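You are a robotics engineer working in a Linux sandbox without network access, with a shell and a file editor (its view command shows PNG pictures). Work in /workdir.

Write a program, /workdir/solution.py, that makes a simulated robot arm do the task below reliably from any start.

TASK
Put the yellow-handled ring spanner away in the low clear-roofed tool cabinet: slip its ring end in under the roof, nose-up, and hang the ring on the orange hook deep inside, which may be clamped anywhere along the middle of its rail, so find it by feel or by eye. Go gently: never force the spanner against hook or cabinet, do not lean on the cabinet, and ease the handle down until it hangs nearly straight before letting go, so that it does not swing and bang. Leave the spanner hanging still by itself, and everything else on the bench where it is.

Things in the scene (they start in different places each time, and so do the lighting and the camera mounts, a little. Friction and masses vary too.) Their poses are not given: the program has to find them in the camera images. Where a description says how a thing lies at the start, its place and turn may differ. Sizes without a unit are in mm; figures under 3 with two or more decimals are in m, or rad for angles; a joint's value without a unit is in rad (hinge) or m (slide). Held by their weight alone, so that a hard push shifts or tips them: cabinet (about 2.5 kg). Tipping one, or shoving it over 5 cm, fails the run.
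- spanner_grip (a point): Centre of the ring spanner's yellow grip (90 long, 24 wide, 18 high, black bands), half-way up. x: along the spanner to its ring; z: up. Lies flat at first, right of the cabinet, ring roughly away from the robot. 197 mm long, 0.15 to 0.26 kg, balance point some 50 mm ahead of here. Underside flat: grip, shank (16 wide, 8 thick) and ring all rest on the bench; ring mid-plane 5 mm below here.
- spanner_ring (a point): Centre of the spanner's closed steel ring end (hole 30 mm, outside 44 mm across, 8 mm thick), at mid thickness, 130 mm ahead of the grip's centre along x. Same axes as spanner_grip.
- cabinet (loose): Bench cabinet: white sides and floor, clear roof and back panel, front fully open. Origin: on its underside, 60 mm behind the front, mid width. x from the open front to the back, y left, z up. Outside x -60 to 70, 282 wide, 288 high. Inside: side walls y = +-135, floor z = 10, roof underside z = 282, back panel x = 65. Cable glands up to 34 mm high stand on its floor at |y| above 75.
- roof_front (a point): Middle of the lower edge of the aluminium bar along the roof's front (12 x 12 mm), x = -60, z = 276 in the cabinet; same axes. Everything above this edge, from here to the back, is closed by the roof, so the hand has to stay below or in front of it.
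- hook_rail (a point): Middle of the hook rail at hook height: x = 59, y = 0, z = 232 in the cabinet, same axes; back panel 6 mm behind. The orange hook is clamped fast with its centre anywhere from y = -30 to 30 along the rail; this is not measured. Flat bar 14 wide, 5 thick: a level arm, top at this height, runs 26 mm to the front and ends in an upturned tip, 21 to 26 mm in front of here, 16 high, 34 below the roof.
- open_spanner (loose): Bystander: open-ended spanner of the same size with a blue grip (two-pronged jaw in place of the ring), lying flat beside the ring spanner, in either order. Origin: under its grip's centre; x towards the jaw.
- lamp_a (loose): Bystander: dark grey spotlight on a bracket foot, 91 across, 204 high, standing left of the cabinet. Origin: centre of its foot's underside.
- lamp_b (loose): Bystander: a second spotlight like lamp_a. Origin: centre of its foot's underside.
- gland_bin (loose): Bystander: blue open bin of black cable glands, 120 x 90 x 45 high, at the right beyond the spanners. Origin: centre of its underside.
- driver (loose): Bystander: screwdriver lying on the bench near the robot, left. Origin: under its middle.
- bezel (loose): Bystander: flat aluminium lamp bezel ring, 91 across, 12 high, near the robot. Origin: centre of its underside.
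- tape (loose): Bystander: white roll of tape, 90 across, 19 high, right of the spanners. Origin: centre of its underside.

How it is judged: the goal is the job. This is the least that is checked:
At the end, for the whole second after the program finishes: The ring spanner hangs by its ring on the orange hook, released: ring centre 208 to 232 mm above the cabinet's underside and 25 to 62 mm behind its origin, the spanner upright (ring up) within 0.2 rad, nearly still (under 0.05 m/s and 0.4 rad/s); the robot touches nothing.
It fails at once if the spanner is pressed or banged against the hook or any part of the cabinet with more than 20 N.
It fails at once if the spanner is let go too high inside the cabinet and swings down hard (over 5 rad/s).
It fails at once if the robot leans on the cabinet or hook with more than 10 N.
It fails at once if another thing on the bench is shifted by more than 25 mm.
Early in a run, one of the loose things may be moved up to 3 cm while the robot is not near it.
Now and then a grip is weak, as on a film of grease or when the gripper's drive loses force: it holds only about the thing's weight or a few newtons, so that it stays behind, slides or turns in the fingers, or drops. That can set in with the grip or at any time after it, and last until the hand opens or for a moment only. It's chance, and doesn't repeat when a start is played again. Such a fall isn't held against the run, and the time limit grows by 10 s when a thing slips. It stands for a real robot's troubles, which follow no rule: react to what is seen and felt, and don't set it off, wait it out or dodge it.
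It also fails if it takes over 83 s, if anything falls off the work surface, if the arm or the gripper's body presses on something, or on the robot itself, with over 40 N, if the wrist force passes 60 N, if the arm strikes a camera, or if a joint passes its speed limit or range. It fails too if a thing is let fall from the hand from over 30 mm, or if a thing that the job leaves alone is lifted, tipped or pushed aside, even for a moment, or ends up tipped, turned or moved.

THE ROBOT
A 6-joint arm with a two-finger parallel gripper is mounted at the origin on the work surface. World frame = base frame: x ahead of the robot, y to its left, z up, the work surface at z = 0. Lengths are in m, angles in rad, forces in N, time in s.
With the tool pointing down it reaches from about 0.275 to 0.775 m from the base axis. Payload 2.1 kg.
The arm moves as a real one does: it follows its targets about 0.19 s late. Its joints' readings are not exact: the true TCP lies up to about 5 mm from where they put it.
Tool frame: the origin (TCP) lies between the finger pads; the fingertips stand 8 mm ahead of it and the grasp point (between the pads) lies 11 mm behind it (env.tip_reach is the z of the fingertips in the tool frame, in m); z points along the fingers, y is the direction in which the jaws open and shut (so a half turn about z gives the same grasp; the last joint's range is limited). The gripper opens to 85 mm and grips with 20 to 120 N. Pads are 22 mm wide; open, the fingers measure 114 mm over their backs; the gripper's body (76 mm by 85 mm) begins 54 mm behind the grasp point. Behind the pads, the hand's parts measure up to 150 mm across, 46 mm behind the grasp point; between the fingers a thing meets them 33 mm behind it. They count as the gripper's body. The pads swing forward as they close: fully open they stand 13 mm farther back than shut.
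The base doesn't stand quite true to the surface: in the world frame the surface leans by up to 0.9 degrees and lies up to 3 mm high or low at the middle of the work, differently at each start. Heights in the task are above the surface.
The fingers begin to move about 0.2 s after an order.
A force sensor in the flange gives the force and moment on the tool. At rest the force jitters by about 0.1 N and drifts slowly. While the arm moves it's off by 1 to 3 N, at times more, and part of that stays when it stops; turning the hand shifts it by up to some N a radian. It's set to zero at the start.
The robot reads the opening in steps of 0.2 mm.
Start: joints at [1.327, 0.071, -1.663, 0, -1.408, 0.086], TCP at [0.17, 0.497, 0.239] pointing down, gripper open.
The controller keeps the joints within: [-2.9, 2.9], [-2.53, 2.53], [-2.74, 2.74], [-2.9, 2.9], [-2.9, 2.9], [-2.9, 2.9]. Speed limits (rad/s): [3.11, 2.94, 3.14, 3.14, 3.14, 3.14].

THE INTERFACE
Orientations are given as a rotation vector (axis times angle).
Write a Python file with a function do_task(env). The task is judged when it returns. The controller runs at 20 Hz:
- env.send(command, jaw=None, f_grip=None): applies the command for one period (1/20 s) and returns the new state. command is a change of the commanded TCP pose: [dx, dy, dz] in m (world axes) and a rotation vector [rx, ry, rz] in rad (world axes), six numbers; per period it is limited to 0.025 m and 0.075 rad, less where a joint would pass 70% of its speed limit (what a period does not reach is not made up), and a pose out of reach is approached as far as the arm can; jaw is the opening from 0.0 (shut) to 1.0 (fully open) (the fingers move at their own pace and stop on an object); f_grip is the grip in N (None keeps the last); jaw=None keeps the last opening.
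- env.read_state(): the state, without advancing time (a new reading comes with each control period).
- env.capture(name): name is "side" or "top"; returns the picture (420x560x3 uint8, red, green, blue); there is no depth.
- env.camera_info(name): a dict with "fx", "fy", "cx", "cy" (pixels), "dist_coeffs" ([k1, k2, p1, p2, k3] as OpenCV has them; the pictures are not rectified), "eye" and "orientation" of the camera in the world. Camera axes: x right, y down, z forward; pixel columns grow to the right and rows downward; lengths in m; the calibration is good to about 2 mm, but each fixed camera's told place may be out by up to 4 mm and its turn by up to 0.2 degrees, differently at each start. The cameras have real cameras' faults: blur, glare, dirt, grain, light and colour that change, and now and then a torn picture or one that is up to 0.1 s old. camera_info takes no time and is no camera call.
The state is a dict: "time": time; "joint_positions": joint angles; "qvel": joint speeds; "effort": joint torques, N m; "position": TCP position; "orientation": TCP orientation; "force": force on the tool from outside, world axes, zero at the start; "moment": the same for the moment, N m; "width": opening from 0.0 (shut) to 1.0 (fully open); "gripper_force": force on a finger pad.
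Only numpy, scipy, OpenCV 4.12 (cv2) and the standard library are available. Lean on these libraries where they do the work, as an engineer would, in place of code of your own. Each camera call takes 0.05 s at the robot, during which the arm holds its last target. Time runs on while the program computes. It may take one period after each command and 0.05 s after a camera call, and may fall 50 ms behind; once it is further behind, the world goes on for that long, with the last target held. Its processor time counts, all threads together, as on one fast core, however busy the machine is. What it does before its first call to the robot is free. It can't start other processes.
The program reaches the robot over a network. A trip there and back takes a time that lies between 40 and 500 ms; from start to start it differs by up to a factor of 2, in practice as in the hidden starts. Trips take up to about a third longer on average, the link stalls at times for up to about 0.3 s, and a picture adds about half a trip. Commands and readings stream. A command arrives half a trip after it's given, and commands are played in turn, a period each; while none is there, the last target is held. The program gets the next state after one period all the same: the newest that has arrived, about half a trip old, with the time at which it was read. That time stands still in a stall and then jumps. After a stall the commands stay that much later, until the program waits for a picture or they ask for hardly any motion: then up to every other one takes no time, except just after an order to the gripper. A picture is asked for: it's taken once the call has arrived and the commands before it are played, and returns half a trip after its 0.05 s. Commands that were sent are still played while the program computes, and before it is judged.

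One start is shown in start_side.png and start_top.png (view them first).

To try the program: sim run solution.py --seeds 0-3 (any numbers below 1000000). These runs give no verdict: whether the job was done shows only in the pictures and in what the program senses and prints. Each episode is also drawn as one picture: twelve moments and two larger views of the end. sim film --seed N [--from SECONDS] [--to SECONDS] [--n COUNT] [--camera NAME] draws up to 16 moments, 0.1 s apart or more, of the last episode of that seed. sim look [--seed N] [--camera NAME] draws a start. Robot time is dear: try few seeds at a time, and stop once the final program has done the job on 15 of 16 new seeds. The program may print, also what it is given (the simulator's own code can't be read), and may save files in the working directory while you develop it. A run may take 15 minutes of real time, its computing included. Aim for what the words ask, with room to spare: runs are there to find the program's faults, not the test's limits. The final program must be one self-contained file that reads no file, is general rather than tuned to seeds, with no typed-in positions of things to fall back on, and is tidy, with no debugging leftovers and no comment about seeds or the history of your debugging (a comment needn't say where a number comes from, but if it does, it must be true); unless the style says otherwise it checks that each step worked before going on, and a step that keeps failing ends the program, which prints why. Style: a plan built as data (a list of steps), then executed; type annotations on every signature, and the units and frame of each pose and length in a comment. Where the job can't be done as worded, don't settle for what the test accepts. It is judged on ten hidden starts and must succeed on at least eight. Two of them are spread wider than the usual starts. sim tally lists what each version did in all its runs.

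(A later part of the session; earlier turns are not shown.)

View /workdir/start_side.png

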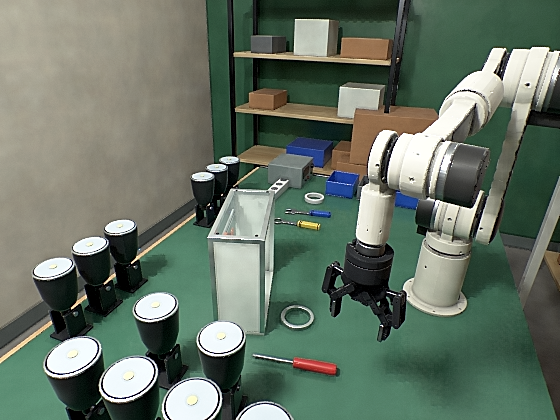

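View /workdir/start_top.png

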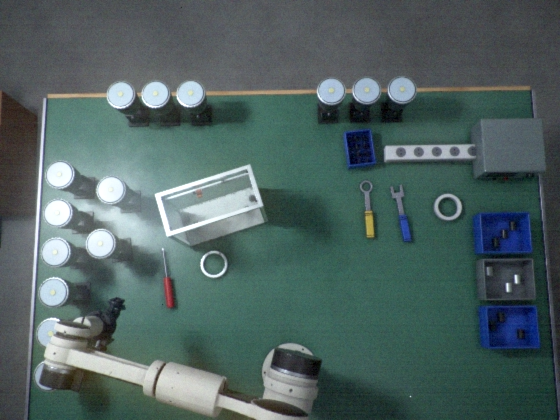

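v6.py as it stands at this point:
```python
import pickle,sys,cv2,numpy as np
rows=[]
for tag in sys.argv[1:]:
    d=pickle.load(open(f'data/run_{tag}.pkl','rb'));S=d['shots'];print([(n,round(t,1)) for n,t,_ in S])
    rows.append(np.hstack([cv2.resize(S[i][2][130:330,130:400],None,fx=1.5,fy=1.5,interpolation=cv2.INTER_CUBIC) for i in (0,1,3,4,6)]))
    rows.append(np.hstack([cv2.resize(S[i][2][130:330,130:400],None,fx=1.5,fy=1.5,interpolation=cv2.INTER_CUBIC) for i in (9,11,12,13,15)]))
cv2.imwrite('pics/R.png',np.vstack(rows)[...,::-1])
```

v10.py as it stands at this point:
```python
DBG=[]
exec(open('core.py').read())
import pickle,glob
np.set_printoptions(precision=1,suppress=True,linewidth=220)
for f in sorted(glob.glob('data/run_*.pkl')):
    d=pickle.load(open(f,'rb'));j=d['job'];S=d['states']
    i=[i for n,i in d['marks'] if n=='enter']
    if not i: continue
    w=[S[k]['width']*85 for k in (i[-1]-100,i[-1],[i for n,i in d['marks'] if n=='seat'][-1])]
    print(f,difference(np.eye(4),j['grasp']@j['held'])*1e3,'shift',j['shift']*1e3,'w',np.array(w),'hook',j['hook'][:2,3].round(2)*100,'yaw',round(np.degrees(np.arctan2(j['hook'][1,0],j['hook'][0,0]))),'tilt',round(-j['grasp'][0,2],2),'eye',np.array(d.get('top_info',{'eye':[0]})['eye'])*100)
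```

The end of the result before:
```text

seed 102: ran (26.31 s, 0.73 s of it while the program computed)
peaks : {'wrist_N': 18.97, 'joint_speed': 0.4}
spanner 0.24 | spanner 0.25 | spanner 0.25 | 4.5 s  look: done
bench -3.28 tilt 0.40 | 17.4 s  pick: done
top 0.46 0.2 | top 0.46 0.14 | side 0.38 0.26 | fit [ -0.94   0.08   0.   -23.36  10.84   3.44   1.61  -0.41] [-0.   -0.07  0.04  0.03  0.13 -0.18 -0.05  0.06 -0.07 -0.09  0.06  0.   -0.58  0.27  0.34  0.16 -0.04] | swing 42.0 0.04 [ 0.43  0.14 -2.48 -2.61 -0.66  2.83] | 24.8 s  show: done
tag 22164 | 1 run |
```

```bash
cd /workdir && cat > v11.py <<'E'
DBG=[]
exec(open('core.py').read())
import pickle,sys
np.set_printoptions(precision=2,suppress=True,linewidth=220)
class E:
    def __init__(s,d):s.d=d
    def camera_info(s,n):return s.d[n+'_info']
def load(tag):
    d=pickle.load(open(f'data/run_{tag}.pkl','rb'));top,side=Camera(E(d),'top'),Camera(E(d),'side');S=d['states'];j=d['job']
    i0=[i for n,i in d['marks'] if n=='show'][-1];t0=S[i0]['time'];sh=[s for s in d['shots'] if s[1]>t0][:7]
    def tool(t): return forward([s for s in S if s['time']<=t+1e-6][-1]['joint_positions'])
    return d,top,side,j,[(top,sh[:2],tool(sh[0][1])),(top,sh[2:5],tool(sh[2][1])),(side,sh[5:7],tool(sh[2][1]))]
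if __name__=='__main__':
    d,top,side,j,G=load(sys.argv[1]);V=[];W=[]
    align_side(side,np.median([s[2] for s in G[2][1]],0).astype(np.float32),j['cabinet'])
    for cam,sh,T in G:
        im=np.median([s[2] for s in sh],0).astype(np.float32);e=T@np.linalg.inv(j['grasp'])
        for k,m in enumerate([im]+[s[2].astype(np.float32) for s in sh]):
            out=[]
            for dx in ([0,0,0],[.002,0,0],[-.002,.002,0],[0,-.002,.002]):
                s=sight_spanner(cam,m,T,moved(e,np.array(dx)));out.append(np.r_[s.misses(e),s.steel,s.grip])
            print(cam.name,k,*out)
        s=sight_spanner(cam,im,T,e);c=s.marks.mean(0).astype(int);K=6
        for img,L in ((im,V),(np.repeat(np.clip(greenlessness(im)*250+170,0,255)[...,None],3,2),W)):
            v=cv2.resize(img[c[1]-40:c[1]+40,c[0]-40:c[0]+40].astype(np.uint8),None,fx=K,fy=K,interpolation=cv2.INTER_CUBIC)
            for p in spanner_outline(cam,moved(T@j['held'],j['shift']))[0]: cv2.circle(v,tuple(((p-c+40.5)*K).astype(int).tolist()),1,(255,0,0),-1)
            L.append(v)
    cv2.imwrite('pics/R.png',np.vstack([np.hstack(V),np.hstack(W)])[...,::-1])
E
python3 v11.py 22164
```

View /workdir/pics/R.png

```text
top 0 [ 0.15 -0.22 -1.1   0.46  0.2 ] [ 0.16 -0.21 -1.1   0.46  0.2 ] [ 0.15 -0.21 -1.11  0.46  0.2 ] [ 0.16 -0.22 -1.11  0.46  0.2 ]
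top 1 [ 0.14 -0.17 -1.1   0.45  0.2 ] [ 0.14 -0.17 -1.1   0.45  0.2 ] [ 0.13 -0.17 -1.1   0.45  0.2 ] [ 0.13 -0.18 -1.1   0.45  0.2 ]
top 2 [ 0.17 -0.26 -1.1   0.46  0.2 ] [ 0.17 -0.26 -1.11  0.46  0.2 ] [ 0.17 -0.26 -1.11  0.46  0.2 ] [ 0.17 -0.26 -1.12  0.46  0.2 ]
top 0 [-0.77  0.32 -0.37  0.46  0.15] [-0.76  0.32 -0.37  0.46  0.15] [-0.76  0.33 -0.38  0.46  0.15] [-0.76  0.32 -0.38  0.46  0.14]
top 1 [-0.7   0.38 -0.26  0.47  0.15] [-0.7   0.37 -0.27  0.47  0.15] [-0.71  0.38 -0.27  0.47  0.15] [-0.69  0.38 -0.26  0.46  0.15]
top 2 [-0.81  0.26 -0.35  0.46  0.15] [-0.81  0.26 -0.36  0.46  0.15] [-0.81  0.27 -0.37  0.46  0.15] [-0.8   0.26 -0.36  0.46  0.14]
top 3 [-0.77  0.21 -0.32  0.47  0.14] [-0.78  0.21 -0.32  0.47  0.14] [-0.78  0.21 -0.33  0.47  0.14] [-0.77  0.21 -0.33  0.47  0.14]
side 0 [-0.96  0.18 -0.72  0.38  0.26] [-0.97  0.18 -0.73  0.38  0.26] [-0.93  0.18 -0.73  0.38  0.26] [-0.98  0.19 -0.72  0.38  0.26]
side 1 [-0.95  0.19 -0.73  0.38  0.26] [-0.96  0.19 -0.73  0.38  0.26] [-0.91  0.19 -0.73  0.38  0.26] [-0.97  0.19 -0.72  0.38  0.26]
side 2 [-0.98  0.17 -0.71  0.38  0.26] [-0.98  0.18 -0.72  0.38  0.26] [-0.94  0.17 -0.72  0.38  0.26] [-0.99  0.18 -0.71  0.38  0.26]
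```

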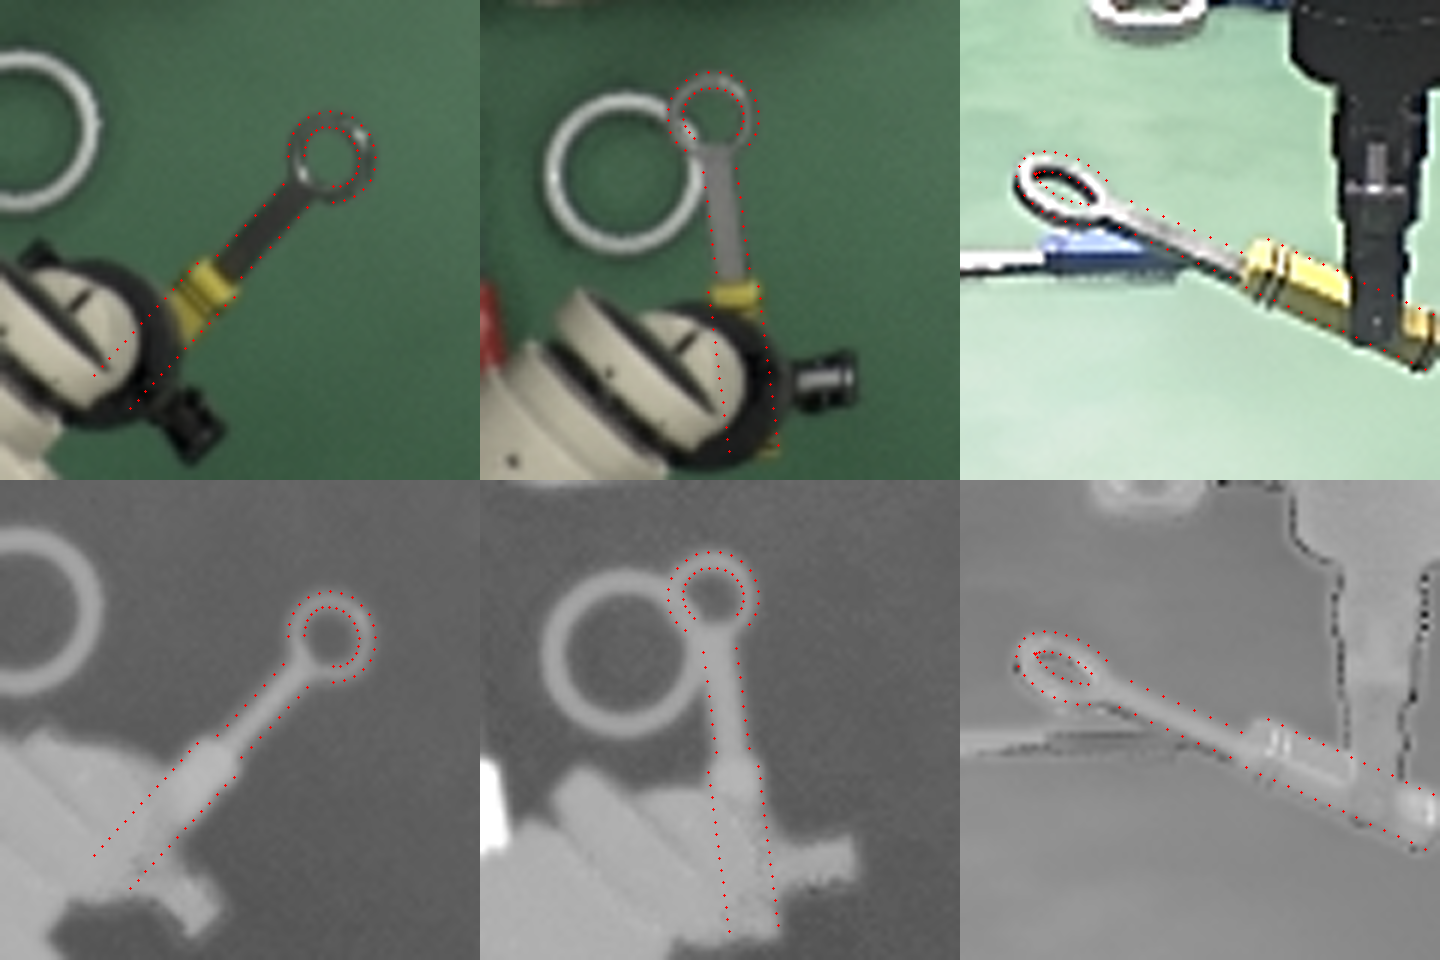

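```bash
cd /workdir && cat > v12.py <<'E'
exec(open('v11.py').read().split("if __name__")[0])
import glob
V=[]
for f in sorted(glob.glob('data/run_*.pkl')):
    tag=f[9:-4]
    try:d,top,side,j,G=load(tag)
    except Exception as e: continue
    if G[2][1][0][0]!='side':continue
    ims=[s[2].astype(np.float32) for s in G[2][1]];out=[];e0=side.eye.copy()
    for im in [np.mean(ims,0)]+ims:
        side.eye=e0.copy()
        try: align_side(side,im,j['cabinet']);out.append((side.eye-e0)@side.axes[:,:2]*1e3)
        except StepFailed: out.append('fail')
    print(tag,*out)
    side.eye=e0.copy();im=np.mean(ims,0);p=side.project(place(j['cabinet'],ROOF_SCREWS));c=p.mean(0).astype(int);K=3
    v=cv2.resize(im[c[1]-40:c[1]+40,c[0]-50:c[0]+50].astype(np.uint8),None,fx=K,fy=K,interpolation=cv2.INTER_CUBIC)
    for q in p: cv2.circle(v,tuple(((q-c+[50.5,40.5])*K).astype(int).tolist()),1,(255,0,0),-1)
    cv2.putText(v,tag,(0,12),0,.5,(255,255,0));V.append(v)
V+=[V[0]*0]*(-len(V)%5)
cv2.imwrite('pics/R.png',np.vstack([np.hstack(V[i:i+5]) for i in range(0,len(V),5)])[...,::-1])
E
python3 v12.py; sim film --seed 102 --from 20 --to 25 --n 6 --camera side
```

View /workdir/pics/R.png

```text
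20072 [-3.77  3.91] [-3.69  3.91] [-2.55  3.84]
21070 [-0.15 -1.9 ] [-0.15 -1.9 ] [-0.22 -1.9 ]
22164 [-5.73  3.11] [-5.73  3.11] [11.27 16.67]
22482 [-0.15  1.01] [-0.15  1.01] [-0.15  1.01]
22853 [5.34 1.35] [5.36 1.35] [5.24 1.25]
22861 [-2.34  1.21] [-2.34  1.21] [-2.34  1.21]
22976 [ 5.13 -2.34] [ 5.13 -2.34] [ 5.13 -2.34]
22998 [-7.18 -0.57] [-7.18 -0.57] [-7.18 -0.57]
23158 [-2.51 -0.62] [-2.69 -0.55] [-2.42 -0.62]
23590 [2.59 2.47] [2.59 2.47] [2.59 2.55]
24229 [-6.96  3.37] [-6.89  3.37] [-6.96  3.37]
24598 [-6.41 -0.74] [-6.41 -0.74] [-6.5  -0.74]
24742 [-1.68 -5.14] [-1.68 -5.14] [-1.76 -5.14]
26076 [ 1.72 -2.55] [ 1.89 -2.46] [ 1.64 -2.55]
26421 [-11.15   2.47] [-11.25   2.47] [-11.15   2.47]
26856 [ 0.7  -3.33] [ 0.62 -3.41] [ 0.79 -3.42]
27118 [0.41 2.66] [0.41 2.66] [0.41 2.66]
picture: /workdir/pics/part_7_102.png
```

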